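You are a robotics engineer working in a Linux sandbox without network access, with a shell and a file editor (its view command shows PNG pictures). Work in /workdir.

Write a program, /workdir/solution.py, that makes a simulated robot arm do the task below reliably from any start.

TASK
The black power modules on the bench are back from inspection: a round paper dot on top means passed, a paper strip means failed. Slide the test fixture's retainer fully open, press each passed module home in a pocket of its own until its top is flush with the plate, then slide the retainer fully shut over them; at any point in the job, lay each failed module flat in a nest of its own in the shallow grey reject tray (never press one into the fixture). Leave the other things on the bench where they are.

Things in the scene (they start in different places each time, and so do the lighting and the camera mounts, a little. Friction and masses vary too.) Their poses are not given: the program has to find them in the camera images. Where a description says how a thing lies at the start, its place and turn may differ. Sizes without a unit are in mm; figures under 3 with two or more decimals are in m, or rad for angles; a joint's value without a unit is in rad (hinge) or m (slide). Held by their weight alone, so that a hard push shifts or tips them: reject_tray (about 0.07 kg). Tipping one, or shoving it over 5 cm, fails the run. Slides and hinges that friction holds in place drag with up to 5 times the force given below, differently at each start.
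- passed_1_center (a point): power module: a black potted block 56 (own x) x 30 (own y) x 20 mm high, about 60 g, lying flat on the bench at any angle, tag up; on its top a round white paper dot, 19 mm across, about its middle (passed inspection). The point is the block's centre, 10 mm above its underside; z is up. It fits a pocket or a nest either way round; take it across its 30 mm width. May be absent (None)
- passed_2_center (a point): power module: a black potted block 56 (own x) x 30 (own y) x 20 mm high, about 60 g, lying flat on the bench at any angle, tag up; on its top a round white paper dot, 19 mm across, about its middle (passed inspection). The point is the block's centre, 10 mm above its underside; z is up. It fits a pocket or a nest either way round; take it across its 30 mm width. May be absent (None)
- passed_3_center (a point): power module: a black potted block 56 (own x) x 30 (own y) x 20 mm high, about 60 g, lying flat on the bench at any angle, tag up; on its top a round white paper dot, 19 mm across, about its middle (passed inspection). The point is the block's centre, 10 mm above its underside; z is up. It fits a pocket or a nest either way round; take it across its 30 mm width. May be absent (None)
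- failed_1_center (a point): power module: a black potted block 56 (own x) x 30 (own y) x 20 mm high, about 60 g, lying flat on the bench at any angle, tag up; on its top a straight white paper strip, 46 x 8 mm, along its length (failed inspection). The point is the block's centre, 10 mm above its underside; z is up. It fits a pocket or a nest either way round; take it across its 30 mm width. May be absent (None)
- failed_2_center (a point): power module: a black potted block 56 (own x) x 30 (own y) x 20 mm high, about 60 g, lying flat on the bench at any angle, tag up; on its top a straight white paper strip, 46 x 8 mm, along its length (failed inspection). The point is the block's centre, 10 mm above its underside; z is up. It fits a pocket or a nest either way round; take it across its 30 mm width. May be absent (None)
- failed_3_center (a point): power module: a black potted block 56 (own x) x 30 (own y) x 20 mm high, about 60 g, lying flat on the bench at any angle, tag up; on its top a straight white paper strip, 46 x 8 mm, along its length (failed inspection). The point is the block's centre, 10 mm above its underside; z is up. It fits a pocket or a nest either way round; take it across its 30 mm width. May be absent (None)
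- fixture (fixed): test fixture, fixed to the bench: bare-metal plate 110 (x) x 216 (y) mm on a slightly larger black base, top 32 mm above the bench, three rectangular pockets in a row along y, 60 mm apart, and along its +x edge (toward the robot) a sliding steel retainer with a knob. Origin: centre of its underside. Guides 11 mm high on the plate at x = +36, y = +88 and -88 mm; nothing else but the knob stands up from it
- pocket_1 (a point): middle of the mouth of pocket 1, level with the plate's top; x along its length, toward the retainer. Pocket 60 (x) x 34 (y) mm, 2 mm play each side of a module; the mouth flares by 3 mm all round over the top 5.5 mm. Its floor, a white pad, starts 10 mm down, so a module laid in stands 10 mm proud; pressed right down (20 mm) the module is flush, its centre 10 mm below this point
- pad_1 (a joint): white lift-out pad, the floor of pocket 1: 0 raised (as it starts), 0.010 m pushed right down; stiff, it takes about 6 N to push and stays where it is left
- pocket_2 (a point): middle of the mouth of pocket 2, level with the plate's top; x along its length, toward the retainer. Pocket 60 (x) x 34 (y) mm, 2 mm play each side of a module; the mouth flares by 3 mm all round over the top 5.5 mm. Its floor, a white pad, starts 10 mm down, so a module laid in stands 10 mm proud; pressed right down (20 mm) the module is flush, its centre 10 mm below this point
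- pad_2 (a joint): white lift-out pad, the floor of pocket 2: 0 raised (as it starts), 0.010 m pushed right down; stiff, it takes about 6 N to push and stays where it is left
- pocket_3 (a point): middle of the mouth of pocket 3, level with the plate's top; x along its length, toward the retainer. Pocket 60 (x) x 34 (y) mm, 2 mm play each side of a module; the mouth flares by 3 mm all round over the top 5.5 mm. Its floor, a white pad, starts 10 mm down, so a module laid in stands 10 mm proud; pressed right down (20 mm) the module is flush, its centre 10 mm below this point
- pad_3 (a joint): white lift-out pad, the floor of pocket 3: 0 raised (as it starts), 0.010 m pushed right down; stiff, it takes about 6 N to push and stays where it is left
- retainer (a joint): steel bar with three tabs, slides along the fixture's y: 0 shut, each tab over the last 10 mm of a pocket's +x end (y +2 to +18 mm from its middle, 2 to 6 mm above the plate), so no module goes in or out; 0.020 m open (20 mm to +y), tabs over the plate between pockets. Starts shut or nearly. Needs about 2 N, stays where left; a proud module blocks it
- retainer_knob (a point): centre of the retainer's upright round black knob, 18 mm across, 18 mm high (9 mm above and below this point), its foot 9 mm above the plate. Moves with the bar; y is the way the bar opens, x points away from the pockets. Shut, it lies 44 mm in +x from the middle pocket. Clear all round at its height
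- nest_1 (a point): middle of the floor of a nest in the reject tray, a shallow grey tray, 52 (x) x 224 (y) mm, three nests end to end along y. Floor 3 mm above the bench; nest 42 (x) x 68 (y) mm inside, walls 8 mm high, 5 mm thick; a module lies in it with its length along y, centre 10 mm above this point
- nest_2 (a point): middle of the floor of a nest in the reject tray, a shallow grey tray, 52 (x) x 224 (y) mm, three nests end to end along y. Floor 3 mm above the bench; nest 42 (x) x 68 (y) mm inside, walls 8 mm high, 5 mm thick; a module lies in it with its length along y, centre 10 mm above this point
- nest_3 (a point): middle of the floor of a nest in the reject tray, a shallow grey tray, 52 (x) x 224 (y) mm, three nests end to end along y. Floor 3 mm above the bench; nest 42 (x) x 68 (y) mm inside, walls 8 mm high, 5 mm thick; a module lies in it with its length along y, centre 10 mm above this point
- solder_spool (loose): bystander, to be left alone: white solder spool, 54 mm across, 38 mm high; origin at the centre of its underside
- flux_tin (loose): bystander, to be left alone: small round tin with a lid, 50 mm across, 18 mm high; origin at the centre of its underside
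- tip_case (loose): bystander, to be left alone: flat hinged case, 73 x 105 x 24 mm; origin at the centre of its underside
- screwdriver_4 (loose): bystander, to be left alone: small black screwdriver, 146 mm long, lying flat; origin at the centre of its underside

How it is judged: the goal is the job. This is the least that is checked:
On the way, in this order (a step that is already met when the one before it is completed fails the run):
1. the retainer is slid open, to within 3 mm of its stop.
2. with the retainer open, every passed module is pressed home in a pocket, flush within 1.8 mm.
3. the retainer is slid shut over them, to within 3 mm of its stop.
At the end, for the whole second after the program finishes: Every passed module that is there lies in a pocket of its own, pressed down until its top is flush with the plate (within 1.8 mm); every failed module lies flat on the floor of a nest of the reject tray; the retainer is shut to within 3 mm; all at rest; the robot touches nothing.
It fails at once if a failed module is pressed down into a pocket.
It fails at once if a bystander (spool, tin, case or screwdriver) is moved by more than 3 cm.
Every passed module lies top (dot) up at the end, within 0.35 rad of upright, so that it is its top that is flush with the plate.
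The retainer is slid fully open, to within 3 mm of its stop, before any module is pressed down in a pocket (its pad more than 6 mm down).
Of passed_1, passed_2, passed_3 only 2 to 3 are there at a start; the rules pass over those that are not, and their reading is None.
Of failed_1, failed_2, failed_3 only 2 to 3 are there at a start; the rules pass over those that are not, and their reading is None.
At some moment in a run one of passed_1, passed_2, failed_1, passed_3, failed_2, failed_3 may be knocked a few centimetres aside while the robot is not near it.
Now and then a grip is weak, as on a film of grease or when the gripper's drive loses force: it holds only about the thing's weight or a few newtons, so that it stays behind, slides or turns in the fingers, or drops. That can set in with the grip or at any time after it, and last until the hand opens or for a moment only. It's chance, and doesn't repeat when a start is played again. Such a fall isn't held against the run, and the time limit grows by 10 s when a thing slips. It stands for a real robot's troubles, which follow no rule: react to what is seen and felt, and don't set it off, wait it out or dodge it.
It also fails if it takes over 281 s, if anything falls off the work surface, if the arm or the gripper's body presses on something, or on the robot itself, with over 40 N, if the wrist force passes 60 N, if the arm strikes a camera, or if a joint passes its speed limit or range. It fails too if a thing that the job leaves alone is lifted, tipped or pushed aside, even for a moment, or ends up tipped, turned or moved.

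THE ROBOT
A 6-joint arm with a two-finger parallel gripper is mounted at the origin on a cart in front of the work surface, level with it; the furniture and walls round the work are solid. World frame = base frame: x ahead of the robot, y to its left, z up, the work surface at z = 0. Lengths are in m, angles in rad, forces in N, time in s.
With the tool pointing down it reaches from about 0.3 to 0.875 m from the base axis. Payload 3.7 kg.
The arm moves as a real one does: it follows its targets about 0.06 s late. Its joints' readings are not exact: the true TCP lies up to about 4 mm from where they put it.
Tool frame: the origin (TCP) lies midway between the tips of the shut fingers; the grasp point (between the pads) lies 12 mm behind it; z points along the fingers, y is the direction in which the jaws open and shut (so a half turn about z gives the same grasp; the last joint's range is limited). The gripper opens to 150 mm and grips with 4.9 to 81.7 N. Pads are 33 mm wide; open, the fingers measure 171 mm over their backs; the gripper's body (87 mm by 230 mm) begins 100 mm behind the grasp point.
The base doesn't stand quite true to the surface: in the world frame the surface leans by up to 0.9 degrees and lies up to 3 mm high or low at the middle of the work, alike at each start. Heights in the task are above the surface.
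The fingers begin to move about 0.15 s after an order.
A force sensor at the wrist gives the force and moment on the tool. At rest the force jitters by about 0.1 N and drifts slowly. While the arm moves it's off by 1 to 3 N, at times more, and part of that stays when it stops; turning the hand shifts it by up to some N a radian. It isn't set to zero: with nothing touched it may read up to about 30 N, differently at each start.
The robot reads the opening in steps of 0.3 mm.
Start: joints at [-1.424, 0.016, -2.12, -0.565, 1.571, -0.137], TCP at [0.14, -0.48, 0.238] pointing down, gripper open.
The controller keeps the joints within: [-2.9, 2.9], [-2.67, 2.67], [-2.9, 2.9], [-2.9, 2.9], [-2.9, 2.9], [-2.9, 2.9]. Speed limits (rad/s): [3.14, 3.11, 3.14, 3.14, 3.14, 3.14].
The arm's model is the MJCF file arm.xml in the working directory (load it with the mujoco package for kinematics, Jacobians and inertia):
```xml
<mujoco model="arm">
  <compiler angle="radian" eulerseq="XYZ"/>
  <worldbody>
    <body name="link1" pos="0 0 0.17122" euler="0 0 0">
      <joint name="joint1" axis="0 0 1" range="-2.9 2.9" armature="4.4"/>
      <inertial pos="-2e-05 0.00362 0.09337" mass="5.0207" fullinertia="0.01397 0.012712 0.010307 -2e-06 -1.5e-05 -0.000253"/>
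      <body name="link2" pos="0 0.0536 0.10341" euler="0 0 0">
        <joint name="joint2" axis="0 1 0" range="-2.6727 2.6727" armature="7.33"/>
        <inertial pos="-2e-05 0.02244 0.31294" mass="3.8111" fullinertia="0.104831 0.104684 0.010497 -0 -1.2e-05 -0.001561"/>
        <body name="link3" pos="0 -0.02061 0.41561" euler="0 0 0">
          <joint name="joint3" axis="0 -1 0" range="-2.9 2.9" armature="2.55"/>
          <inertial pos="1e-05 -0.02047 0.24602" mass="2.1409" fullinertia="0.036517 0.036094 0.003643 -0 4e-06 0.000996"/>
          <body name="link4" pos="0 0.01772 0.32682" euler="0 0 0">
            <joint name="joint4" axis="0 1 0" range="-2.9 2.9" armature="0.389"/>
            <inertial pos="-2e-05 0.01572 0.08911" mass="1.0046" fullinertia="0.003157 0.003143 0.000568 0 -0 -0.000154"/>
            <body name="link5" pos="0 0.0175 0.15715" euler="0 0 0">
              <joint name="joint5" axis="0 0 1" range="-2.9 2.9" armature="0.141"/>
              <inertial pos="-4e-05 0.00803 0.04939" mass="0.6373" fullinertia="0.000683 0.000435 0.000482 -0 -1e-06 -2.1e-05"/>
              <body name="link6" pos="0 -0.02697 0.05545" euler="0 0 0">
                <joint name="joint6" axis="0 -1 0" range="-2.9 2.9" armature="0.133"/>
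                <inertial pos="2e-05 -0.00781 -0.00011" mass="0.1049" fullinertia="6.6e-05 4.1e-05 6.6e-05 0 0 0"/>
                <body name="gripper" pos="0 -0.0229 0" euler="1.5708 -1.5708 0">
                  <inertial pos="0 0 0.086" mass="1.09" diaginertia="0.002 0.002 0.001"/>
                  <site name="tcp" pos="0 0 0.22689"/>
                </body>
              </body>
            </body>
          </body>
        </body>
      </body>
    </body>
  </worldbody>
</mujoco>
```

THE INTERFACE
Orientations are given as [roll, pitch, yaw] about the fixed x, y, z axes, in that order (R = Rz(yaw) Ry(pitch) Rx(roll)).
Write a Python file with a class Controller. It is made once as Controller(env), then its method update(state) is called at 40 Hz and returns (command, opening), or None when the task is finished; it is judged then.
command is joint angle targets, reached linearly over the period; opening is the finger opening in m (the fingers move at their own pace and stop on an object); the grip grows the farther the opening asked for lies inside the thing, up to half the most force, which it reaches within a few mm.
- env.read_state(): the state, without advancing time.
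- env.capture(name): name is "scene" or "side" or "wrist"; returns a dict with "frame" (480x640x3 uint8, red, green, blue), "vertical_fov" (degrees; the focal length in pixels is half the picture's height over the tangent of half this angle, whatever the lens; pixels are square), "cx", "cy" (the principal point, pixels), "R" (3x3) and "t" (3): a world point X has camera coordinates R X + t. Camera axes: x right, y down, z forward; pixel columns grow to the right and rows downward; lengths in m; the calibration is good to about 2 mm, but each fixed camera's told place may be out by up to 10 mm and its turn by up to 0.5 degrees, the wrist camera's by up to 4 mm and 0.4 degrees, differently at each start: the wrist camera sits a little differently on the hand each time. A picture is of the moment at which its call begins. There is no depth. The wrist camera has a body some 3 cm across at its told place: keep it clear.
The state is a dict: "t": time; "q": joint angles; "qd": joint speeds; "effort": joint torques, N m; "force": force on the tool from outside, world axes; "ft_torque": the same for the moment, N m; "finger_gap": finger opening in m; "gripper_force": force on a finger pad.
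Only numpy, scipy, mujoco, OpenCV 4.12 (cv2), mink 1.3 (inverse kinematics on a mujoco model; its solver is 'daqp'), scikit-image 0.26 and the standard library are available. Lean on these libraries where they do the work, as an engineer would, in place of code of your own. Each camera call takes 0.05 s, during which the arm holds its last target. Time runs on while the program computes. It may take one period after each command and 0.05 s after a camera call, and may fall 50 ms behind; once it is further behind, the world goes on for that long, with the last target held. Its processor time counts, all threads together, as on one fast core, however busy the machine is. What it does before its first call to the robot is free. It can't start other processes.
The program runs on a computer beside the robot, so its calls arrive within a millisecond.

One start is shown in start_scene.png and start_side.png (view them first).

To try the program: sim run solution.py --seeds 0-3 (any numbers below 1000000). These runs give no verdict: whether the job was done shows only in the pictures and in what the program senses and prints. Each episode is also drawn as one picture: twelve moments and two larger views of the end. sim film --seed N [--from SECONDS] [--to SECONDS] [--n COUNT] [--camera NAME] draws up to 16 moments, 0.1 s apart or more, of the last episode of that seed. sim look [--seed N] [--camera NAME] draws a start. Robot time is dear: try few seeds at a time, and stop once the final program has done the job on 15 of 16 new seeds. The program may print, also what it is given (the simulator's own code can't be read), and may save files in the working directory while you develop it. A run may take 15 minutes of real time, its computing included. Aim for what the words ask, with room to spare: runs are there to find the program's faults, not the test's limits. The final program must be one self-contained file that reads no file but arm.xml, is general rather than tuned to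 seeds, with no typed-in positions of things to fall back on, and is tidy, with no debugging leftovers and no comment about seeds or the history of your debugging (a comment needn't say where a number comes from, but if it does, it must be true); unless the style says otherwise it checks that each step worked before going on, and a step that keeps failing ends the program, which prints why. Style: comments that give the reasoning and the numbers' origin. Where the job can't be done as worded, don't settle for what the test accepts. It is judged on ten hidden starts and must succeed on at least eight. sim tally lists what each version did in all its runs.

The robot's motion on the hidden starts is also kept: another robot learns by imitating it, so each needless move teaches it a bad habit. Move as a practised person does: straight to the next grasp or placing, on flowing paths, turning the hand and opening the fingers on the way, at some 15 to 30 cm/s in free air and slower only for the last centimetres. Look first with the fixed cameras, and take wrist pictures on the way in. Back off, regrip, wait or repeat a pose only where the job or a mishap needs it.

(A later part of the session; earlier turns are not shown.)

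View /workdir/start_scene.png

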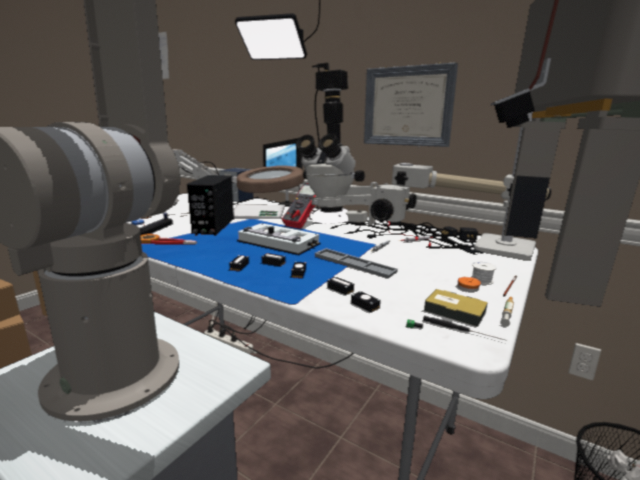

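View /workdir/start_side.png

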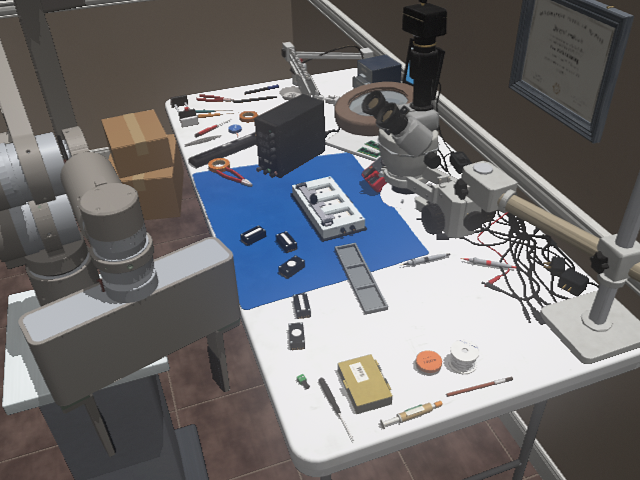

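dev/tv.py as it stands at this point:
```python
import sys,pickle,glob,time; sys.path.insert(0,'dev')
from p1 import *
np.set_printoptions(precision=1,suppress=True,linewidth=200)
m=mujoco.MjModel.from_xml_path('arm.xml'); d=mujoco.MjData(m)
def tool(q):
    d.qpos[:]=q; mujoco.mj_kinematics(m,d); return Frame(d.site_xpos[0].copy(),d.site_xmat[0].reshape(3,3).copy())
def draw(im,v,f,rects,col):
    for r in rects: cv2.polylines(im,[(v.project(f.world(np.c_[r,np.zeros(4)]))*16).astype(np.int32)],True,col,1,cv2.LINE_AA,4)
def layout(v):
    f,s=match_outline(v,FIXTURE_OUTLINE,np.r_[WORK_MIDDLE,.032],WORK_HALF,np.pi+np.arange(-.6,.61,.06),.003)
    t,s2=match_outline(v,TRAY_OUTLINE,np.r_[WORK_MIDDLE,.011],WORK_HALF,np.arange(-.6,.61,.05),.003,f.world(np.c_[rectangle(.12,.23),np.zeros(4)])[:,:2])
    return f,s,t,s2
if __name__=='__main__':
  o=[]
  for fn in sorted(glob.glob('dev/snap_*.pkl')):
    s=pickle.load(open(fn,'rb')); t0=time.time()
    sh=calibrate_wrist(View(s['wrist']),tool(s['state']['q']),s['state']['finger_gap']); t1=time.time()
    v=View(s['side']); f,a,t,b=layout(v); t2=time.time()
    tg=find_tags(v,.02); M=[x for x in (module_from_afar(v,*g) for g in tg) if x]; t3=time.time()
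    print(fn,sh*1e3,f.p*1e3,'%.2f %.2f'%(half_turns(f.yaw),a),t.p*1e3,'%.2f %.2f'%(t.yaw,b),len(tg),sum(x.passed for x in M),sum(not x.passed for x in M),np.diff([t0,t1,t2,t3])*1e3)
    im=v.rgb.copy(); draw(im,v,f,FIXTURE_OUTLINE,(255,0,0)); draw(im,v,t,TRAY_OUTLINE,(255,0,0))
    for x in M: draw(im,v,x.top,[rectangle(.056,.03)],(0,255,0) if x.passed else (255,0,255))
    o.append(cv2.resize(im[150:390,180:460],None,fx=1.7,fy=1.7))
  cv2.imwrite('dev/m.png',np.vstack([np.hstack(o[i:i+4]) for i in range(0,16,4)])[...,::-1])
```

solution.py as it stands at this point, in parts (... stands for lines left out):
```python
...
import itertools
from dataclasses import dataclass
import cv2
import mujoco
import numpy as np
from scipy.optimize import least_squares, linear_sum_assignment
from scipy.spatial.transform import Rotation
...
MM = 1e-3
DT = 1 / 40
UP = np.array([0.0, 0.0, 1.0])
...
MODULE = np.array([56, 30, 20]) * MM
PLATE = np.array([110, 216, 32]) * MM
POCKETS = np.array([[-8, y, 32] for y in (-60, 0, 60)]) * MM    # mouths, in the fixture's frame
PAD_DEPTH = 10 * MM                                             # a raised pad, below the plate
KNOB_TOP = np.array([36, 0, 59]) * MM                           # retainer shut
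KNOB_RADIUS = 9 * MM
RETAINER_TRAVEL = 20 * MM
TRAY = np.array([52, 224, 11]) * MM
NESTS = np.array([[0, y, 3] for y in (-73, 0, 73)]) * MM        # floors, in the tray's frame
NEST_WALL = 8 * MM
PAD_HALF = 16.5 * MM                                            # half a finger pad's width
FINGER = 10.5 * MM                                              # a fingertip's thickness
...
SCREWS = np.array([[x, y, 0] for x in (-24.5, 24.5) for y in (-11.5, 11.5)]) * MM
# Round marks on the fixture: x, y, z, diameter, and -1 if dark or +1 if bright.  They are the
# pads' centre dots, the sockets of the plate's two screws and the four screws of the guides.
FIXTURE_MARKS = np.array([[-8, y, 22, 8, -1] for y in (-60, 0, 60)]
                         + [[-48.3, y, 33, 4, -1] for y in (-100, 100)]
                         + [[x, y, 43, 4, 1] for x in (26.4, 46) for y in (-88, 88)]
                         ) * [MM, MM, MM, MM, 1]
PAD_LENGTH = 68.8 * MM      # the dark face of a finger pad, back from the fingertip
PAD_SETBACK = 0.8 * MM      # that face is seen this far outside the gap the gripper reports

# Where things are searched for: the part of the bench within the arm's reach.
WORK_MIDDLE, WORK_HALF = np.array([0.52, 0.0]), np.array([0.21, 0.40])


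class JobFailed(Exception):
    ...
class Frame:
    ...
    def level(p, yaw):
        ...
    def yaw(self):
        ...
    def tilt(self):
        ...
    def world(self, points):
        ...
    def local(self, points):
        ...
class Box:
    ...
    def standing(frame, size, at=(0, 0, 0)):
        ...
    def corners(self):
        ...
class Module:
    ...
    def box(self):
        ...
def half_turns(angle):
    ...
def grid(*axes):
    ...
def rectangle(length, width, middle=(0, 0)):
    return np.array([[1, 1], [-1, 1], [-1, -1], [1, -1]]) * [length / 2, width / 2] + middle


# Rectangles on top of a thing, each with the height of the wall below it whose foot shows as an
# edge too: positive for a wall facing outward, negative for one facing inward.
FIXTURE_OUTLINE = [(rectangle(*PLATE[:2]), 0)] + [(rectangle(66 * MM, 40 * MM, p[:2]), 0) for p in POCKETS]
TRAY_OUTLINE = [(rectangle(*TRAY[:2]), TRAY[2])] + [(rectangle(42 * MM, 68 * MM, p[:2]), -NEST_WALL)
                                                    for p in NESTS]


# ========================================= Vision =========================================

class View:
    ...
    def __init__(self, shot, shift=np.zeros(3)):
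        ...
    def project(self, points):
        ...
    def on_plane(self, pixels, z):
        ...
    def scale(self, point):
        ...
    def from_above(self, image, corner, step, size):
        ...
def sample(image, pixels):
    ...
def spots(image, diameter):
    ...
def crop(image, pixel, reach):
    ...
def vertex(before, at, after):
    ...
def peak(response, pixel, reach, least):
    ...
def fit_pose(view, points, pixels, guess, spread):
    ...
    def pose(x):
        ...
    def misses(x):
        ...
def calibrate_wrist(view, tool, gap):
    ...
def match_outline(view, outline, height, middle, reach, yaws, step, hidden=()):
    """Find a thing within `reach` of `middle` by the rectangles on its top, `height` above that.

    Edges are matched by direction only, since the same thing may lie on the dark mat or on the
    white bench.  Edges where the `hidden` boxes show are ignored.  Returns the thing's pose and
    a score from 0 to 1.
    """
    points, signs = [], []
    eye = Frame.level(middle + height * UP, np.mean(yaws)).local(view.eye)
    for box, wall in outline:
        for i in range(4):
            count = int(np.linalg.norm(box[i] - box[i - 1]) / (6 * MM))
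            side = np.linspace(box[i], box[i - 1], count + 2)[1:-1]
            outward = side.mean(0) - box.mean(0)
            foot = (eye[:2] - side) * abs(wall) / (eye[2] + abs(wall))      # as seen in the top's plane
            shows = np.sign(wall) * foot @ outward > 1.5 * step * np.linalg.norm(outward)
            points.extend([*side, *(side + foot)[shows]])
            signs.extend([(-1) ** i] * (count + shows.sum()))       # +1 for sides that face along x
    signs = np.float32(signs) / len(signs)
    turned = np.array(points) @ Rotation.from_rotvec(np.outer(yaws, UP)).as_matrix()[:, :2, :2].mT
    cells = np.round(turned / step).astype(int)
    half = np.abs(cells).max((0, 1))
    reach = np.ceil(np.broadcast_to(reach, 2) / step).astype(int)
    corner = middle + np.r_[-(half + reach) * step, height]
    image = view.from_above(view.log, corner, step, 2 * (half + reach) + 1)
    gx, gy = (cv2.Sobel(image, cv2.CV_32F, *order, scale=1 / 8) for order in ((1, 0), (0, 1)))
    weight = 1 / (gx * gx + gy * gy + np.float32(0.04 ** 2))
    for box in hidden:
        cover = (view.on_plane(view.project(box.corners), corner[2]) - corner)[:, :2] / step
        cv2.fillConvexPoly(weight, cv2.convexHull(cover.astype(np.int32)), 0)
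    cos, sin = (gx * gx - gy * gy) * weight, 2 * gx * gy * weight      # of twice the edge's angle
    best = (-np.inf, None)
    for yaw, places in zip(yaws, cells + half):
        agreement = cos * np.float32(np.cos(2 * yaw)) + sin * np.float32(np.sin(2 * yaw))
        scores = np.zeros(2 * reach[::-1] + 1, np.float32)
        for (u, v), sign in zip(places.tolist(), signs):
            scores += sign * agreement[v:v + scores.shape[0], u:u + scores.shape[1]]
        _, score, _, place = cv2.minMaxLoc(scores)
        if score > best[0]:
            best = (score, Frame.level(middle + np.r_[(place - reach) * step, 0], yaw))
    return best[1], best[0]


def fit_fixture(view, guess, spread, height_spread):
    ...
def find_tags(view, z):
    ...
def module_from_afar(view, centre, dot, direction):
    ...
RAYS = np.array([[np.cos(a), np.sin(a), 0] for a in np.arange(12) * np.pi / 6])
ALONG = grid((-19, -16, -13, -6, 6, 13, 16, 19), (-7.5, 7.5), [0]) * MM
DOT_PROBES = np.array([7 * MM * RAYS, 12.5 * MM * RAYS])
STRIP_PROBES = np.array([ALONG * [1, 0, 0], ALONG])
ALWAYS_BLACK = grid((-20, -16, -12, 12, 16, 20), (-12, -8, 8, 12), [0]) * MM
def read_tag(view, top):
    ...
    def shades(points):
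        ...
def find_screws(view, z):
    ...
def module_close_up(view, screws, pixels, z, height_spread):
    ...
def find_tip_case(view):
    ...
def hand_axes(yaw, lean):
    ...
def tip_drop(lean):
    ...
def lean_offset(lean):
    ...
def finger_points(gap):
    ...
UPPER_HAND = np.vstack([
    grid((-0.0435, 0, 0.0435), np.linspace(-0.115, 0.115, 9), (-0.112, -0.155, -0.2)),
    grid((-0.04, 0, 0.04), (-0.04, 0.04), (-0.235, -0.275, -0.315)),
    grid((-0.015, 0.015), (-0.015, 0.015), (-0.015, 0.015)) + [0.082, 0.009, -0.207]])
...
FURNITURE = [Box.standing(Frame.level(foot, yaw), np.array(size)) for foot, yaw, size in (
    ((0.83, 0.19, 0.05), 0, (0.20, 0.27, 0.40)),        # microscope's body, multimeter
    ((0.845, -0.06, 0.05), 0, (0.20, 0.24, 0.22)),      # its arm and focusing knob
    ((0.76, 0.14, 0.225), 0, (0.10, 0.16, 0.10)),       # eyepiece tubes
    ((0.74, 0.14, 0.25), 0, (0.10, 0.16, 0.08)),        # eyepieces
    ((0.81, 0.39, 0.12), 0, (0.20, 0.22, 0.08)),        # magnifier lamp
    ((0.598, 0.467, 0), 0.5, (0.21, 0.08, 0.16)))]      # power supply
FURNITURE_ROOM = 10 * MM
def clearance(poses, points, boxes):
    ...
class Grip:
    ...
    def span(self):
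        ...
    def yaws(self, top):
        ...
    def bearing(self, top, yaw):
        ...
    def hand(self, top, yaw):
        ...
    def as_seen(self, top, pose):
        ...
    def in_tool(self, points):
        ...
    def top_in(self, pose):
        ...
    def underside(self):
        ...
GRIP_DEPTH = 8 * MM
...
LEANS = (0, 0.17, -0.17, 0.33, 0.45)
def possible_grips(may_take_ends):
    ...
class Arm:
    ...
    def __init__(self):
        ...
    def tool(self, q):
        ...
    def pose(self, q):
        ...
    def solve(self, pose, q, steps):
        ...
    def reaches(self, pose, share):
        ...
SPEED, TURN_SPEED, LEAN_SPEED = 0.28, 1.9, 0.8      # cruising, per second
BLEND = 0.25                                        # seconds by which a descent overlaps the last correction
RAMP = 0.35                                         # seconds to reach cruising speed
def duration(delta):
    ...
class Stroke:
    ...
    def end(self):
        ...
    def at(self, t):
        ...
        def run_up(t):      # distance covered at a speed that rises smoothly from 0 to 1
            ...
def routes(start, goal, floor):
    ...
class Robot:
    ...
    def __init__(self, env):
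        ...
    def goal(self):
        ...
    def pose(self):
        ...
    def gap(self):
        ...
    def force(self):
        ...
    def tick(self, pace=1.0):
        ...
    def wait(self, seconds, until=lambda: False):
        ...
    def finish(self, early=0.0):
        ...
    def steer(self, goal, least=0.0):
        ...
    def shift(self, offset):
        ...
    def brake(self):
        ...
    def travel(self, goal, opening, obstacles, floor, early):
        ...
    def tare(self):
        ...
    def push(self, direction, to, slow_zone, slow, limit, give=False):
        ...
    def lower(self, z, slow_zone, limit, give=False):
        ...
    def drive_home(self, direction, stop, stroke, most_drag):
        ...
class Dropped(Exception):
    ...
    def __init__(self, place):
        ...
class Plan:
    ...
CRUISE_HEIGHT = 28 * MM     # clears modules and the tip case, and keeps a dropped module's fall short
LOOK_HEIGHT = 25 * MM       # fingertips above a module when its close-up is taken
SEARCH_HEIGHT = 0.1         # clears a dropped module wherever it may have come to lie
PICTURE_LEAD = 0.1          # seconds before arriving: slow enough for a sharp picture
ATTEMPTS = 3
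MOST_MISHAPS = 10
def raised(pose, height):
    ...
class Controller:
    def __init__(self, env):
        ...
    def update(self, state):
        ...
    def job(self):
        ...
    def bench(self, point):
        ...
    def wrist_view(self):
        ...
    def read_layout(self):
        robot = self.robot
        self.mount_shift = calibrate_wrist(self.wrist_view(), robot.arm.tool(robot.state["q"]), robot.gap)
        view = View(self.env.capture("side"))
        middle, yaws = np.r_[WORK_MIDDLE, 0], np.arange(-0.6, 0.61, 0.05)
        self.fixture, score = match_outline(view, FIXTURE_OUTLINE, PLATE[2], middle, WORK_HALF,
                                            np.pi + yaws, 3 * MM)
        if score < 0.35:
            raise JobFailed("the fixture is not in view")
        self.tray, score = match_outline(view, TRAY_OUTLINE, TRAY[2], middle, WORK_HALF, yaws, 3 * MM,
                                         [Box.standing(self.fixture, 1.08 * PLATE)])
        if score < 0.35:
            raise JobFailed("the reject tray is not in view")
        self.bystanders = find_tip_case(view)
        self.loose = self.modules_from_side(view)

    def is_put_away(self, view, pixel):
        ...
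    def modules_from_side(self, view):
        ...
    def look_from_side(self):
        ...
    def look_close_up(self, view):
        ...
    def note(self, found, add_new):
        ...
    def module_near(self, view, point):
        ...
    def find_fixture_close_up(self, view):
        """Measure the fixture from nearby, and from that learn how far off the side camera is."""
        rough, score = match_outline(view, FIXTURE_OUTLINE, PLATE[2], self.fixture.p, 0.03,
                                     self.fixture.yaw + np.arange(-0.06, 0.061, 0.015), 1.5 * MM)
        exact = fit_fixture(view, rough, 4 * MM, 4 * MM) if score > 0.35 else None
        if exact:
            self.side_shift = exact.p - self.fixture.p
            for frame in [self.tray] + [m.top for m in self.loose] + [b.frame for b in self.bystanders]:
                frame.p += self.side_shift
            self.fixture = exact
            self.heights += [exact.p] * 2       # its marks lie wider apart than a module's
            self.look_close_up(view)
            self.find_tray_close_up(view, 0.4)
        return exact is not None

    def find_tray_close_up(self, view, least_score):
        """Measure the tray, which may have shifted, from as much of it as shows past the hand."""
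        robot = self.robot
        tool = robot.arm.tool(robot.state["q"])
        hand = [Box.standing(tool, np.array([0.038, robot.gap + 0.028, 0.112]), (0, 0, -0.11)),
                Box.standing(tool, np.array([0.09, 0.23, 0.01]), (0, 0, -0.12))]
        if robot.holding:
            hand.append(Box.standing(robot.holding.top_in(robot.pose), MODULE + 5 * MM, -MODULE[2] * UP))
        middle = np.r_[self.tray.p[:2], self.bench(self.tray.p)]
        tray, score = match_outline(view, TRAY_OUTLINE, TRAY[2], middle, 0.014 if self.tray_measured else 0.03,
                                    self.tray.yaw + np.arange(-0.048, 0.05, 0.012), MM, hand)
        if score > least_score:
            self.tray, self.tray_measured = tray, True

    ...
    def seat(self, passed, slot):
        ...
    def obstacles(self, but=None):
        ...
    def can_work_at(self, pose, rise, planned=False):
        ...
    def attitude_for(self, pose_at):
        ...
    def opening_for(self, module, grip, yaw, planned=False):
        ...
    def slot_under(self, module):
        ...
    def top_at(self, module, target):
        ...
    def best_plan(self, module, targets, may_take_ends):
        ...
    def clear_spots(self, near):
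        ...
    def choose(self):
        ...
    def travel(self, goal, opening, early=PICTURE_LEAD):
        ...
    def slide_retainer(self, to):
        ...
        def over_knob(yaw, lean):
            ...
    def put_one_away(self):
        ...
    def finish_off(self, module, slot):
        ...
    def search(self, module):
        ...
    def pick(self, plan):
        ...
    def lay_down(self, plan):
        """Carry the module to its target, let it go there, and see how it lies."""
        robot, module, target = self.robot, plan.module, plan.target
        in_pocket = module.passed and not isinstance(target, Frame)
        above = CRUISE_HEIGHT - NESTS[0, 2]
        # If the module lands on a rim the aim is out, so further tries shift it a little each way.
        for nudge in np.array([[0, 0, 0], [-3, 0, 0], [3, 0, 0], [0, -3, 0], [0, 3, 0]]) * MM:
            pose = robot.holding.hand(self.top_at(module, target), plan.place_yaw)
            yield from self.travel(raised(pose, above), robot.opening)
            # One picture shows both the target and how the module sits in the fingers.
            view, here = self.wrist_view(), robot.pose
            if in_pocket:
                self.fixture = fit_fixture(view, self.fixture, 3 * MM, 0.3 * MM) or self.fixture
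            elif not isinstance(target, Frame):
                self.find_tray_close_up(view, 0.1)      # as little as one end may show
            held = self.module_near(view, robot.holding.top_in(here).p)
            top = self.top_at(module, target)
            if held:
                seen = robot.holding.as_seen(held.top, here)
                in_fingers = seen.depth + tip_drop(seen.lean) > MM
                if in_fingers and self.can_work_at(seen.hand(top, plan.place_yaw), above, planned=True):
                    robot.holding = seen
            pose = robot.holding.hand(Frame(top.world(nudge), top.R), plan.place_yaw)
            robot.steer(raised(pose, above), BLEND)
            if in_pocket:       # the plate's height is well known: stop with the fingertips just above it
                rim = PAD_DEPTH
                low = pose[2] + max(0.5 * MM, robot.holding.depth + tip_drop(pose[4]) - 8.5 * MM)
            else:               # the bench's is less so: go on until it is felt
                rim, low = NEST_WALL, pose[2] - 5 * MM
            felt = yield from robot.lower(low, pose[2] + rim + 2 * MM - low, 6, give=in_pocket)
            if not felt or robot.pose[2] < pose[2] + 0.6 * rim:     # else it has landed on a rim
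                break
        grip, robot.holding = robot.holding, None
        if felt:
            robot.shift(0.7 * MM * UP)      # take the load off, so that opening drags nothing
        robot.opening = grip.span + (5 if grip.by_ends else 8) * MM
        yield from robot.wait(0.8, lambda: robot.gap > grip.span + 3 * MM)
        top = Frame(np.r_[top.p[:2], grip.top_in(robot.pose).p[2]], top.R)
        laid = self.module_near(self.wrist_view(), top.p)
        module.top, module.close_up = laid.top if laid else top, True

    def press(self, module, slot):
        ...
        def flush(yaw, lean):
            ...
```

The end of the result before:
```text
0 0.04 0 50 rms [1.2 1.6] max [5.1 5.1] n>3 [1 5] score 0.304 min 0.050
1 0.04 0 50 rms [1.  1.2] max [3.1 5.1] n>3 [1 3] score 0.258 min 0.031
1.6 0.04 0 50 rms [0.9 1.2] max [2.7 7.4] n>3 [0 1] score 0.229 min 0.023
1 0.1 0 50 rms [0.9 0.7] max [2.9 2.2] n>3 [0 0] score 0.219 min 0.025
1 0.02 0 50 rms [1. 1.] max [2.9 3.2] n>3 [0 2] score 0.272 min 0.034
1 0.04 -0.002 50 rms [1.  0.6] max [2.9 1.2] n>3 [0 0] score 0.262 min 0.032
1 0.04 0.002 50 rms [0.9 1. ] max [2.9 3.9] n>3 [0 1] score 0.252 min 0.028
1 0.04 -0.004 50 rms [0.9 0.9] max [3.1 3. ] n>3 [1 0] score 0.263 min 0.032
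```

```bash
cd /workdir; python - <<'E'
s=open('solution.py').read()
def rep(a,b):
    global s
    assert s.count(a)>=1,a
    s=s.replace(a,b)
rep("np.float32(0.04 ** 2))","np.float32(0.08 ** 2))      # clear edges all count alike")
rep("    cos, sin = (gx * gx - gy * gy) * weight, 2 * gx * gy * weight      # of twice the edge's angle\n",
"    # Cosine and sine of twice the edge's angle, smoothed to forgive a millimetre of misfit.\n    cos, sin = (cv2.GaussianBlur(part * weight, (0, 0), MM / step) for part in (gx * gx - gy * gy, 2 * gx * gy))\n")
rep("TRAY_OUTLINE, TRAY[2],","TRAY_OUTLINE, RIM_SEEN,")
rep("PAD_LENGTH = 68.8","RIM_SEEN = 9.5 * MM         # the height at which the tray's outline fits the pictures best\nPAD_LENGTH = 68.8")
rep("(rectangle(*TRAY[:2]), TRAY[2])] + [(rectangle(42 * MM, 68 * MM, p[:2]), -NEST_WALL)","(rectangle(*TRAY[:2]), RIM_SEEN)] + [(rectangle(42 * MM, 68 * MM, p[:2]), p[2] - RIM_SEEN)")
rep("self.find_tray_close_up(view, 0.4)","self.find_tray_close_up(view, 0.33)")
rep("self.find_tray_close_up(view, 0.1)  ","self.find_tray_close_up(view, 0.06) ")
rep("score < 0.35","score < 0.3"); rep("score > 0.35","score > 0.25")
rep("                self.fixture = fit_fixture(view, self.fixture, 3 * MM, 0.3 * MM) or self.fixture\n","                self.refine_fixture(view)\n")
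rep('''    def find_tray_close_up(''','''    def refine_fixture(self, view):
        """Measure it again in the pose of the work: a half turn of the hand shifts it by some mm."""
        exact = fit_fixture(view, self.fixture, 3 * MM, 0.3 * MM)
        if not exact:
            rough, _ = match_outline(view, FIXTURE_OUTLINE, PLATE[2], self.fixture.p, 0.01, [self.fixture.yaw], MM)
            exact = fit_fixture(view, rough, 3 * MM, 0.3 * MM)
        self.fixture = exact or self.fixture

    def find_tray_close_up(''')
open('solution.py','w').write(s)
E
cat > dev/t11.py <<'E'
import sys,pickle,glob; sys.path.insert(0,'.')
from solution import *
class E:
    def __init__(s,d): s.d=d
    def read_state(s): return s.d['state']
    def capture(s,n): return s.d[n]
import solution as S
mo=S.match_outline; sc=[]
def spy(*a): r=mo(*a); sc.append(round(r[1],2)); return r
S.match_outline=spy
for f in sorted(glob.glob('dev/snap_*.pkl')):
    c=Controller(E(pickle.load(open(f,'rb')))); c.read_layout(); print((c.fixture.p[:2]*1e3).round(),(c.tray.p[:2]*1e3).round(),len(c.loose),len(c.bystanders),sc[-2:])
E
python dev/t11.py; sed -n '/^# ====* The job/,$p' solution.py
```

```text
[ 577. -165.] [628. 147.] 5 1 [0.5, 0.63]
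[598. 201.] [592. -87.] 5 1 [0.65, 0.73]
[ 568. -138.] [595. 222.] 4 1 [0.6, 0.63]
[655. 198.] [649. -78.] 4 1 [0.61, 0.69]
[589. 174.] [580. -93.] 5 1 [0.64, 0.63]
[601. 204.] [ 592. -138.] 5 1 [0.55, 0.52]
[592. 198.] [568. -84.] 4 1 [0.51, 0.55]
[574. 126.] [ 613. -165.] 6 1 [0.66, 0.64]
[ 583. -135.] [532. 186.] 5 1 [0.52, 0.62]
[ 535. -177.] [637. 117.] 4 1 [0.56, 0.63]
[ 580. -144.] [658. 162.] 5 1 [0.5, 0.62]
[571. 171.] [ 616. -201.] 4 1 [0.62, 0.69]
[ 604. -153.] [541. 129.] 5 1 [0.53, 0.73]
[526. -90.] [562. 177.] 5 1 [0.64, 0.7]
[ 574. -105.] [556. 198.] 5 1 [0.58, 0.67]
[607. 186.] [ 592. -159.] 5 1 [0.59, 0.64]
# ========================================== The job ==========================================

class Dropped(Exception):
    """The module has left the fingers, with the TCP at `place`."""

    def __init__(self, place):
        super().__init__()
        self.place = place


@dataclass
class Plan:
    """How one module is to be moved."""
    module: Module
    grip: Grip
    opening: float
    pick_yaw: float
    target: object      # the number of a pocket or nest, or the top's Frame at a spot on the bench
    place_yaw: float


CRUISE_HEIGHT = 28 * MM     # clears modules and the tip case, and keeps a dropped module's fall short
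LOOK_HEIGHT = 25 * MM       # fingertips above a module when its close-up is taken
SEARCH_HEIGHT = 0.1         # clears a dropped module wherever it may have come to lie
PICTURE_LEAD = 0.1          # seconds before arriving: slow enough for a sharp picture
ATTEMPTS = 3
MOST_MISHAPS = 10


def raised(pose, height):
    return pose + np.r_[height * UP, 0, 0]


class Controller:
    def __init__(self, env):
        self.env, self.robot = env, Robot(env)
        self.loose = []                             # modules still to be put away
        self.glimpsed = []                          # unconfirmed sightings from the side camera
        self.just_found = None                      # the module last searched for
        self.filled = {True: set(), False: set()}   # pockets (passed) and nests (failed) in use
        self.heights = []                           # points of the bench's surface, as measured
        self.mount_shift, self.side_shift = np.zeros(3), np.zeros(3)
        self.fixture = self.tray = None
        self.tray_measured = False                  # by the wrist camera
        self.bystanders = []
        self.retainer = 0.0
        self.steps = self.job()

    def update(self, state):
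        self.robot.state = state
        try:
            return next(self.steps, None)
        except JobFailed as reason:
            print(f"Stopping: {reason}.")
            return None

    def job(self):
        self.read_layout()
        yield from self.slide_retainer(RETAINER_TRAVEL)
        mishaps = 0
        while True:
            self.look_from_side()       # for a module that was hidden, or has been knocked
            if not self.loose:
                break
            mishaps += not (yield from self.put_one_away())
            if mishaps > MOST_MISHAPS:
                raise JobFailed("the modules keep slipping or will not go into their places")
        if min(map(len, self.filled.values())) < 2:
            raise JobFailed("fewer than two modules of one kind were found")
        yield from self.slide_retainer(0.0)
        self.robot.shift(0.035 * UP)
        yield from self.robot.finish()

    # ---- Looking ----

    def bench(self, point):
        """The bench's height under a point: a plane through what has been measured, held toward level."""
        rows = [np.r_[1, p[:2] - WORK_MIDDLE] for p in self.heights] + list(np.diag([0.3, 0.1, 0.1]))
        plane = np.linalg.lstsq(np.array(rows), [p[2] for p in self.heights] + [0, 0, 0], rcond=None)[0]
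        return plane @ np.r_[1, point[:2] - WORK_MIDDLE]

    def wrist_view(self):
        tool = self.robot.arm.tool(self.robot.state["q"])
        return View(self.env.capture("wrist"), tool.R @ self.mount_shift)

    def read_layout(self):
        robot = self.robot
        self.mount_shift = calibrate_wrist(self.wrist_view(), robot.arm.tool(robot.state["q"]), robot.gap)
        view = View(self.env.capture("side"))
        middle, yaws = np.r_[WORK_MIDDLE, 0], np.arange(-0.6, 0.61, 0.05)
        self.fixture, score = match_outline(view, FIXTURE_OUTLINE, PLATE[2], middle, WORK_HALF,
                                            np.pi + yaws, 3 * MM)
        if score < 0.3:
            raise JobFailed("the fixture is not in view")
        self.tray, score = match_outline(view, TRAY_OUTLINE, RIM_SEEN, middle, WORK_HALF, yaws, 3 * MM,
                                         [Box.standing(self.fixture, 1.08 * PLATE)])
        if score < 0.3:
            raise JobFailed("the reject tray is not in view")
        self.bystanders = find_tip_case(view)
        self.loose = self.modules_from_side(view)

    def is_put_away(self, view, pixel):
        """Whether a top seen at this pixel is that of a module already in its pocket or nest."""
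        tops = [self.seat(passed, i).p - passed * PAD_DEPTH * UP
                for passed, slots in self.filled.items() for i in slots]
        return any(np.linalg.norm(view.on_plane(pixel, top[2]) - top) < 18 * MM for top in tops)

    def modules_from_side(self, view):
        """The loose modules in a side picture, except one half hidden by the fingertips."""
        fingertips = view.project(self.robot.pose[:3])
        found = [module_from_afar(view, centre, dot, direction)
                 for centre, dot, direction in find_tags(view, self.bench(WORK_MIDDLE) + MODULE[2])
                 if not self.is_put_away(view, view.project(centre))
                 and np.linalg.norm(view.project(centre) - fingertips) > 20]
        return [module for module in found if module]

    def look_from_side(self):
        """Keep track of modules that were hidden at the start or have been knocked.

        The arm can look like a module from there, so one not known before must be seen twice.
        """
        for new in self.note(self.modules_from_side(View(self.env.capture("side"), self.side_shift)), False):
            if new not in self.loose:
                if any(np.linalg.norm(new.top.p - old.top.p) < 6 * MM for old in self.glimpsed):
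                    self.loose.append(new)
                self.glimpsed.append(new)

    def look_close_up(self, view):
        found, z = [], self.bench(WORK_MIDDLE) + MODULE[2]
        for screws, pixels in itertools.islice(find_screws(view, z), 30):
            pixel = pixels[1:3].mean(0)
            place = view.on_plane(pixel, z)
            if self.is_put_away(view, pixel) or any(
                    np.linalg.norm(view.on_plane(pixel, m.top.p[2]) - m.top.p) < 20 * MM for m in found):
                continue
            expected = self.bench(place) + MODULE[2]
            module = module_close_up(view, screws, pixels, expected, 2.5 * MM)
            if module:
                found.append(module)
                if module.top.tilt < 0.03 and abs(module.top.p[2] - expected) < 6 * MM:
                    # One picture's height is good to about 1.5 mm; the bench's plane steadies it.
                    self.heights.append(module.top.p - MODULE[2] * UP)
                    steadied = (module.top.p[2] + 2 * (self.bench(place) + MODULE[2])) / 3
                    module.top.p = view.on_plane(view.project(module.top.p), steadied)
        return self.note(found, True)

    def note(self, found, add_new):
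        """Bring the list of loose modules up to date with those just seen; returns their entries."""
        cost = np.ones((len(found), len(self.loose)))
        for (i, new), (j, old) in itertools.product(enumerate(found), enumerate(self.loose)):
            distance = np.linalg.norm(new.top.p - old.top.p)
            if new.passed == old.passed and distance < old.doubt:
                cost[i, j] = distance
        # The square root favours one long shift over several short ones.
        for i, j in zip(*linear_sum_assignment(np.sqrt(cost))):
            if cost[i, j] < 1:
                new, old = found[i], self.loose[j]
                if new.close_up or not old.close_up or cost[i, j] > 12 * MM:
                    old.top, old.close_up, old.doubt = new.top, new.close_up, new.doubt
                found[i] = old
        self.loose += [module for module in found if add_new and module not in self.loose]
        return found

    def module_near(self, view, point):
        """The module whose top is expected about `point`, in or between the fingers, or None."""
        near = (module_close_up(view, screws, pixels, point[2], 1.5 * MM)
                for screws, pixels in find_screws(view, point[2])
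                if np.linalg.norm(view.on_plane(pixels[1:3].mean(0), point[2]) - point) < 22 * MM)
        return next(filter(None, itertools.islice(near, 5)), None)

    def find_fixture_close_up(self, view):
        """Measure the fixture from nearby, and from that learn how far off the side camera is."""
        rough, score = match_outline(view, FIXTURE_OUTLINE, PLATE[2], self.fixture.p, 0.03,
                                     self.fixture.yaw + np.arange(-0.06, 0.061, 0.015), 1.5 * MM)
        exact = fit_fixture(view, rough, 4 * MM, 4 * MM) if score > 0.25 else None
        if exact:
            self.side_shift = exact.p - self.fixture.p
            for frame in [self.tray] + [m.top for m in self.loose] + [b.frame for b in self.bystanders]:
                frame.p += self.side_shift
            self.fixture = exact
            self.heights += [exact.p] * 2       # its marks lie wider apart than a module's
            self.look_close_up(view)
            self.find_tray_close_up(view, 0.33)
        return exact is not None

    def refine_fixture(self, view):
        """Measure it again in the pose of the work: a half turn of the hand shifts it by some mm."""
        exact = fit_fixture(view, self.fixture, 3 * MM, 0.3 * MM)
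        if not exact:
            rough, _ = match_outline(view, FIXTURE_OUTLINE, PLATE[2], self.fixture.p, 0.01, [self.fixture.yaw], MM)
            exact = fit_fixture(view, rough, 3 * MM, 0.3 * MM)
        self.fixture = exact or self.fixture

    def find_tray_close_up(self, view, least_score):
        """Measure the tray, which may have shifted, from as much of it as shows past the hand."""
        robot = self.robot
        tool = robot.arm.tool(robot.state["q"])
        hand = [Box.standing(tool, np.array([0.038, robot.gap + 0.028, 0.112]), (0, 0, -0.11)),
                Box.standing(tool, np.array([0.09, 0.23, 0.01]), (0, 0, -0.12))]
        if robot.holding:
            hand.append(Box.standing(robot.holding.top_in(robot.pose), MODULE + 5 * MM, -MODULE[2] * UP))
        middle = np.r_[self.tray.p[:2], self.bench(self.tray.p)]
        tray, score = match_outline(view, TRAY_OUTLINE, RIM_SEEN, middle, 0.014 if self.tray_measured else 0.03,
                                    self.tray.yaw + np.arange(-0.048, 0.05, 0.012), MM, hand)
        if score > least_score:
            self.tray, self.tray_measured = tray, True

    # ---- Planning ----

    def seat(self, passed, slot):
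        """Where a module's top is when it has been laid in a pocket (not yet pressed) or a nest."""
        if passed:
            return Frame.level(self.fixture.world(POCKETS[slot] + (MODULE[2] - PAD_DEPTH) * UP), self.fixture.yaw)
        # The end nests are filled 1 mm toward the tray's ends, to leave finger room at the middle one.
        place = self.tray.world(NESTS[slot] + [0, (slot - 1) * MM, MODULE[2]])
        return Frame.level(place, self.tray.yaw + np.pi / 2)

    def obstacles(self, but=None):
        """What the fingers and a carried module must keep clear of."""
        fixture, knob = self.fixture, KNOB_TOP * [1, 1, 0] + [0, self.retainer, 0]
        return self.bystanders + FURNITURE + [
            Box.standing(fixture, PLATE),
            Box.standing(fixture, np.array([122, 250, 20]) * MM),       # base and its connectors
            Box.standing(fixture, np.array([28, 200, 43]) * MM, knob * [1, 0, 0]),      # bar and guides
            Box.standing(fixture, np.r_[2 * KNOB_RADIUS, 2 * KNOB_RADIUS, KNOB_TOP[2]], knob),
            Box.standing(self.tray, TRAY),
        ] + [Module(False, self.seat(False, i), True).box for i in self.filled[False]
             ] + [module.box for module in self.loose if module is not but]

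    def can_work_at(self, pose, rise, planned=False):
        """Whether the arm reaches the pose and keeps clear of the furniture there and on rising from it.

        A pose that was `planned` with full margins may use up half of them as it is corrected.
        """
        share = 0.5 if planned else 1.0
        return (clearance([pose, raised(pose, rise)], UPPER_HAND, FURNITURE) >= share * FURNITURE_ROOM
                and self.robot.arm.reaches(pose, share))

    def attitude_for(self, pose_at):
        """A workable pose_at(yaw, lean), square to the fixture and turned least from the present one."""
        yaw_now, lean_now = self.robot.goal[3:]
        for yaw in sorted((0, np.pi, -np.pi), key=lambda yaw: abs(yaw - yaw_now)):
            for lean in sorted(LEANS, key=lambda lean: abs(lean - lean_now)):
                if self.can_work_at(pose_at(yaw, lean), 0.035):
                    return pose_at(yaw, lean)
        raise JobFailed("the hand has no room at the fixture")

    def opening_for(self, module, grip, yaw, planned=False):
        """How wide the fingers can come down on a module, or None if they have no room."""
        pose = grip.hand(module.top, yaw)
        if self.can_work_at(pose, 0.04, planned):
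            obstacles = self.obstacles(but=module)
            for play in (18 * MM, 12 * MM, 7 * MM):
                # Checked 4 mm up, since fingertips may come down close over a low thing.
                if clearance(raised(pose, 4 * MM), finger_points(grip.span + play), obstacles) > 3 * MM:
                    return grip.span + play
        return None

    def slot_under(self, module):
        """The free pocket or nest, whichever is its kind's, in which a module lies; or None."""
        for slot in {0, 1, 2} - self.filled[module.passed]:
            seat = self.seat(module.passed, slot)
            x, y, z = seat.local(module.top.p)
            play = 4 * MM if module.passed else 9 * MM
            if (module.close_up and max(abs(x), abs(y)) < play and z < 4 * MM and module.top.tilt < 0.1
                    and abs(half_turns(module.top.yaw - seat.yaw)) < 0.25):
                return slot
        return None

    def top_at(self, module, target):
        return target if isinstance(target, Frame) else self.seat(module.passed, target)

    def best_plan(self, module, targets, may_take_ends):
        """The quickest way, counting the grip's awkwardness, to take a module to one of the targets."""
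        here, best = self.robot.goal, (np.inf, None)
        least_time = None
        for cost, grip in possible_grips(may_take_ends):
            if best[1] and cost + least_time >= best[0]:
                break
            places = [(target, pose) for target in targets for top in [self.top_at(module, target)]
                      for yaw in grip.yaws(top) for pose in [grip.hand(top, yaw)]
                      if self.can_work_at(pose, 0.04 if module.passed else 0.025)]
            for yaw in grip.yaws(module.top) if places else []:
                pick, opening = grip.hand(module.top, yaw), self.opening_for(module, grip, yaw)
                for target, place in places if opening else []:
                    moves = (pick - here, place - pick)
                    time = sum(duration(move) + 0.15 * abs(move[3]) for move in moves)
                    if cost + time < best[0]:
                        best = (cost + time, Plan(module, grip, opening, yaw, target, place[3]))
                        least_time = sum(duration(move * [1, 1, 1, 0, 0]) for move in moves) + 0.3
        return best[1]

    def clear_spots(self, near):
        """Places on the open bench, in front of the fixture and the tray, to set a module down."""
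        obstacles, square = self.obstacles(), grid(*[np.linspace(-0.05, 0.05, 7)] * 2, [0])
        spots = sorted(grid(np.arange(0.42, 0.53, 0.025), np.arange(-0.2, 0.26, 0.025)),
                       key=lambda xy: np.linalg.norm(xy - near[:2]))
        for xy in spots:
            if clearance(np.r_[xy, self.bench(xy) + 5 * MM, 0, 0], square, obstacles) > 0:
                return [Frame.level(np.r_[xy, self.bench(xy) + MODULE[2]], yaw) for yaw in (0, np.pi / 2)]
        return []

    def choose(self):
        """The next module, failed ones first so that the job ends at the fixture, and how to move it.

        One that is hemmed in waits for its neighbours to go, and failing that is moved into the open.
        """
        here = self.robot.goal[:3]
        modules = sorted(self.loose, key=lambda m: (m.passed, np.linalg.norm(m.top.p - here)))
        for module in modules:
            free = {0, 1, 2} - self.filled[module.passed]
            if not (module.passed or self.tray_measured):
                free = free & {1} or free       # over the middle nest the camera sees enough of the tray
            plan = self.best_plan(module, free, not module.passed)
            if plan:
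                return plan
        for module in modules:
            plan = self.best_plan(module, self.clear_spots(module.top.p), True)
            if plan:
                return plan
        raise JobFailed("the fingers have no room at any module that is left")

    # ---- Acting ----

    def travel(self, goal, opening, early=PICTURE_LEAD):
        yield from self.robot.travel(goal, opening, self.obstacles(), self.bench(goal) + CRUISE_HEIGHT, early)

    def slide_retainer(self, to):
        """Straddle the knob and push it along until the stop is felt where it should be."""
        robot, opening = self.robot, 30 * MM

        def over_knob(yaw, lean):
            top = self.fixture.world(KNOB_TOP + [0, self.retainer, 0])
            return np.r_[top + tip_drop(lean) * UP, yaw + half_turns(self.fixture.yaw - yaw), lean]

        attitude = self.attitude_for(over_knob)[3:]
        for _ in range(ATTEMPTS):
            measured = bool(self.heights)
            yield from self.travel(raised(over_knob(*attitude), 10 * MM if measured else 32 * MM), opening)
            if not measured:
                if not self.find_fixture_close_up(self.wrist_view()):
                    yield from robot.finish()
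                    if not self.find_fixture_close_up(self.wrist_view()):
                        raise JobFailed("the fixture's marks cannot be made out")
                robot.steer(raised(over_knob(*attitude), 32 * MM), BLEND)
            # The fingertips go 13 mm down the 18 mm knob, which leaves 5 mm above the bar.
            if (yield from robot.lower(over_knob(*attitude)[2] - 13 * MM, 0, 10)):
                continue
            direction = self.fixture.R[:, 1] * (1 if to else -1)
            stop = self.fixture.world(KNOB_TOP + [0, to, 0]) @ direction + opening / 2 - KNOB_RADIUS
            home = yield from robot.drive_home(direction, stop, RETAINER_TRAVEL + 3 * MM, 10)
            reached = self.fixture.local(robot.pose[:3] - (opening / 2 - KNOB_RADIUS) * direction)[1]
            self.retainer = to if home else np.clip(reached, 0, RETAINER_TRAVEL)
            robot.shift(-3 * MM * direction)
            yield from robot.finish(0.03)
            if home:
                return
        raise JobFailed(f"the retainer will not slide {'open' if to else 'shut'}")

    def put_one_away(self):
        """Deal with one loose module; False after a mishap, with the module still on the list."""
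        for module in self.loose:       # a dropped one may have fallen into place
            slot = self.slot_under(module)
            if slot is not None:
                return (yield from self.finish_off(module, slot))
        plan = self.choose()
        module = plan.module
        if not (yield from self.pick(plan)):
            return False
        self.loose.remove(module)
        module.handled = True
        try:
            yield from self.lay_down(plan)
        except Dropped as drop:
            yield from self.robot.brake()
            module.top = Frame.level(np.r_[drop.place[:2], MODULE[2]], module.top.yaw)
            module.close_up = False
            self.loose.append(module)
            yield from self.search(module)
            return False
        self.loose.append(module)
        if isinstance(plan.target, Frame):
            return True
        slot = self.slot_under(module)
        return slot is not None and (yield from self.finish_off(module, slot))

    def finish_off(self, module, slot):
        """Strike off a module that lies in its nest or, once it is pressed home, in its pocket."""
        if module.passed and not (yield from self.press(module, slot)):
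            yield from self.search(module)
            return False
        self.loose.remove(module)
        self.filled[module.passed].add(slot)
        return True

    def search(self, module):
        """Look for a module that is not where it should be, from above where it was last known."""
        robot, module.doubt, self.just_found = self.robot, 0.2, module
        robot.opening = max(robot.opening, 50 * MM)
        if robot.goal[2] > self.bench(robot.goal) + CRUISE_HEIGHT:
            yield from robot.wait(0.4, lambda: robot.gap > 45 * MM)
            if module in self.look_close_up(self.wrist_view()):
                return
        self.look_from_side()
        for turn in (0, 0.8, -0.8):
            # A little short of the place, so that it shows beyond the fingers rather than behind one.
            options = [np.r_[module.top.p[:2] - back * np.array([np.cos(yaw), np.sin(yaw)]), SEARCH_HEIGHT, yaw, lean]
                       for back, lean in ((0.02, 0), (0.05, 0.17), (0.08, 0.33))
                       for yaw in (robot.goal[3] + turn, turn / 2)]
            pose = next((pose for pose in options if self.can_work_at(pose, 0)), None)
            if pose is not None:
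                yield from self.travel(pose, 80 * MM, early=0)
                if module in self.look_close_up(self.wrist_view()):
                    return
        if module.handled:
            raise JobFailed("a module that slipped cannot be found with its tag up")
        self.loose.remove(module)       # a false sighting, or knocked far and listed again

    def pick(self, plan):
        """Take the module, correcting the aim from a close-up on the way in; False if that fails."""
        robot, module, grip = self.robot, plan.module, plan.grip
        above = GRIP_DEPTH + LOOK_HEIGHT
        expected = grip.hand(module.top, plan.pick_yaw)
        yield from self.travel(raised(expected, above), plan.opening)
        if module not in self.look_close_up(self.wrist_view()):
            yield from robot.finish()
            # Glare or a shadow's edge can spoil this one view; then a fresh search's measure stands.
            if module not in self.look_close_up(self.wrist_view()) and module is not self.just_found:
                yield from self.search(module)
                return False
        self.just_found = None
        pose = grip.hand(module.top, plan.pick_yaw)
        opening = self.opening_for(module, grip, pose[3], planned=True)
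        if opening is None or np.linalg.norm((pose - expected)[:3]) > 20 * MM:      # it was knocked
            yield from robot.finish()
            return False
        robot.opening = opening
        robot.steer(raised(pose, above), BLEND)
        if (yield from robot.lower(pose[2], 0, 10)):
            yield from self.search(module)
            return False
        robot.opening = grip.span - 10 * MM
        yield from robot.wait(0.075)
        self.look_from_side()       # in the time the fingers take to start closing
        yield from robot.wait(0.8, lambda: robot.state["gripper_force"] > 15 or robot.gap < grip.span - 4 * MM)
        robot.holding = grip
        return True

    def lay_down(self, plan):
        """Carry the module to its target, let it go there, and see how it lies."""
        robot, module, target = self.robot, plan.module, plan.target
        in_pocket = module.passed and not isinstance(target, Frame)
        above = CRUISE_HEIGHT - NESTS[0, 2]
        # If the module lands on a rim the aim is out, so further tries shift it a little each way.
        for nudge in np.array([[0, 0, 0], [-3, 0, 0], [3, 0, 0], [0, -3, 0], [0, 3, 0]]) * MM:
            pose = robot.holding.hand(self.top_at(module, target), plan.place_yaw)
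            yield from self.travel(raised(pose, above), robot.opening)
            # One picture shows both the target and how the module sits in the fingers.
            view, here = self.wrist_view(), robot.pose
            if in_pocket:
                self.refine_fixture(view)
            elif not isinstance(target, Frame):
                self.find_tray_close_up(view, 0.06)     # as little as one end may show
            held = self.module_near(view, robot.holding.top_in(here).p)
            top = self.top_at(module, target)
            if held:
                seen = robot.holding.as_seen(held.top, here)
                in_fingers = seen.depth + tip_drop(seen.lean) > MM
                if in_fingers and self.can_work_at(seen.hand(top, plan.place_yaw), above, planned=True):
                    robot.holding = seen
            pose = robot.holding.hand(Frame(top.world(nudge), top.R), plan.place_yaw)
            robot.steer(raised(pose, above), BLEND)
            if in_pocket:       # the plate's height is well known: stop with the fingertips just above it
                rim = PAD_DEPTH
                low = pose[2] + max(0.5 * MM, robot.holding.depth + tip_drop(pose[4]) - 8.5 * MM)
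            else:               # the bench's is less so: go on until it is felt
                rim, low = NEST_WALL, pose[2] - 5 * MM
            felt = yield from robot.lower(low, pose[2] + rim + 2 * MM - low, 6, give=in_pocket)
            if not felt or robot.pose[2] < pose[2] + 0.6 * rim:     # else it has landed on a rim
                break
        grip, robot.holding = robot.holding, None
        if felt:
            robot.shift(0.7 * MM * UP)      # take the load off, so that opening drags nothing
        robot.opening = grip.span + (5 if grip.by_ends else 8) * MM
        yield from robot.wait(0.8, lambda: robot.gap > grip.span + 3 * MM)
        top = Frame(np.r_[top.p[:2], grip.top_in(robot.pose).p[2]], top.R)
        laid = self.module_near(self.wrist_view(), top.p)
        module.top, module.close_up = laid.top if laid else top, True

    def press(self, module, slot):
        """Shut the fingers above the module in a pocket and press it down; True if it went flush."""
        robot = self.robot

        def flush(yaw, lean):
            top = Frame.level(self.fixture.world(POCKETS[slot]), self.fixture.yaw)
            return Grip(False, lean, lean_offset(lean), -tip_drop(lean)).hand(top, yaw)

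        pose, opening = flush(*robot.goal[3:]), 6 * MM
        if np.abs((pose - robot.goal)[[0, 1, 3]] / [0.015, 0.006, 0.1]).max() < 1:      # just laid in
            robot.steer(raised(pose, PAD_DEPTH + 5 * MM))
            yield from robot.finish(0.18)       # the fingers start 0.15 s after their order
            robot.opening = opening
        else:
            pose = self.attitude_for(flush)
            yield from self.travel(raised(pose, PAD_DEPTH + 8 * MM), opening, early=0)
        yield from robot.wait(1.0, lambda: robot.gap < opening + 8 * MM)
        return (yield from robot.drive_home(-UP, -pose[2], PAD_DEPTH, 30))
```

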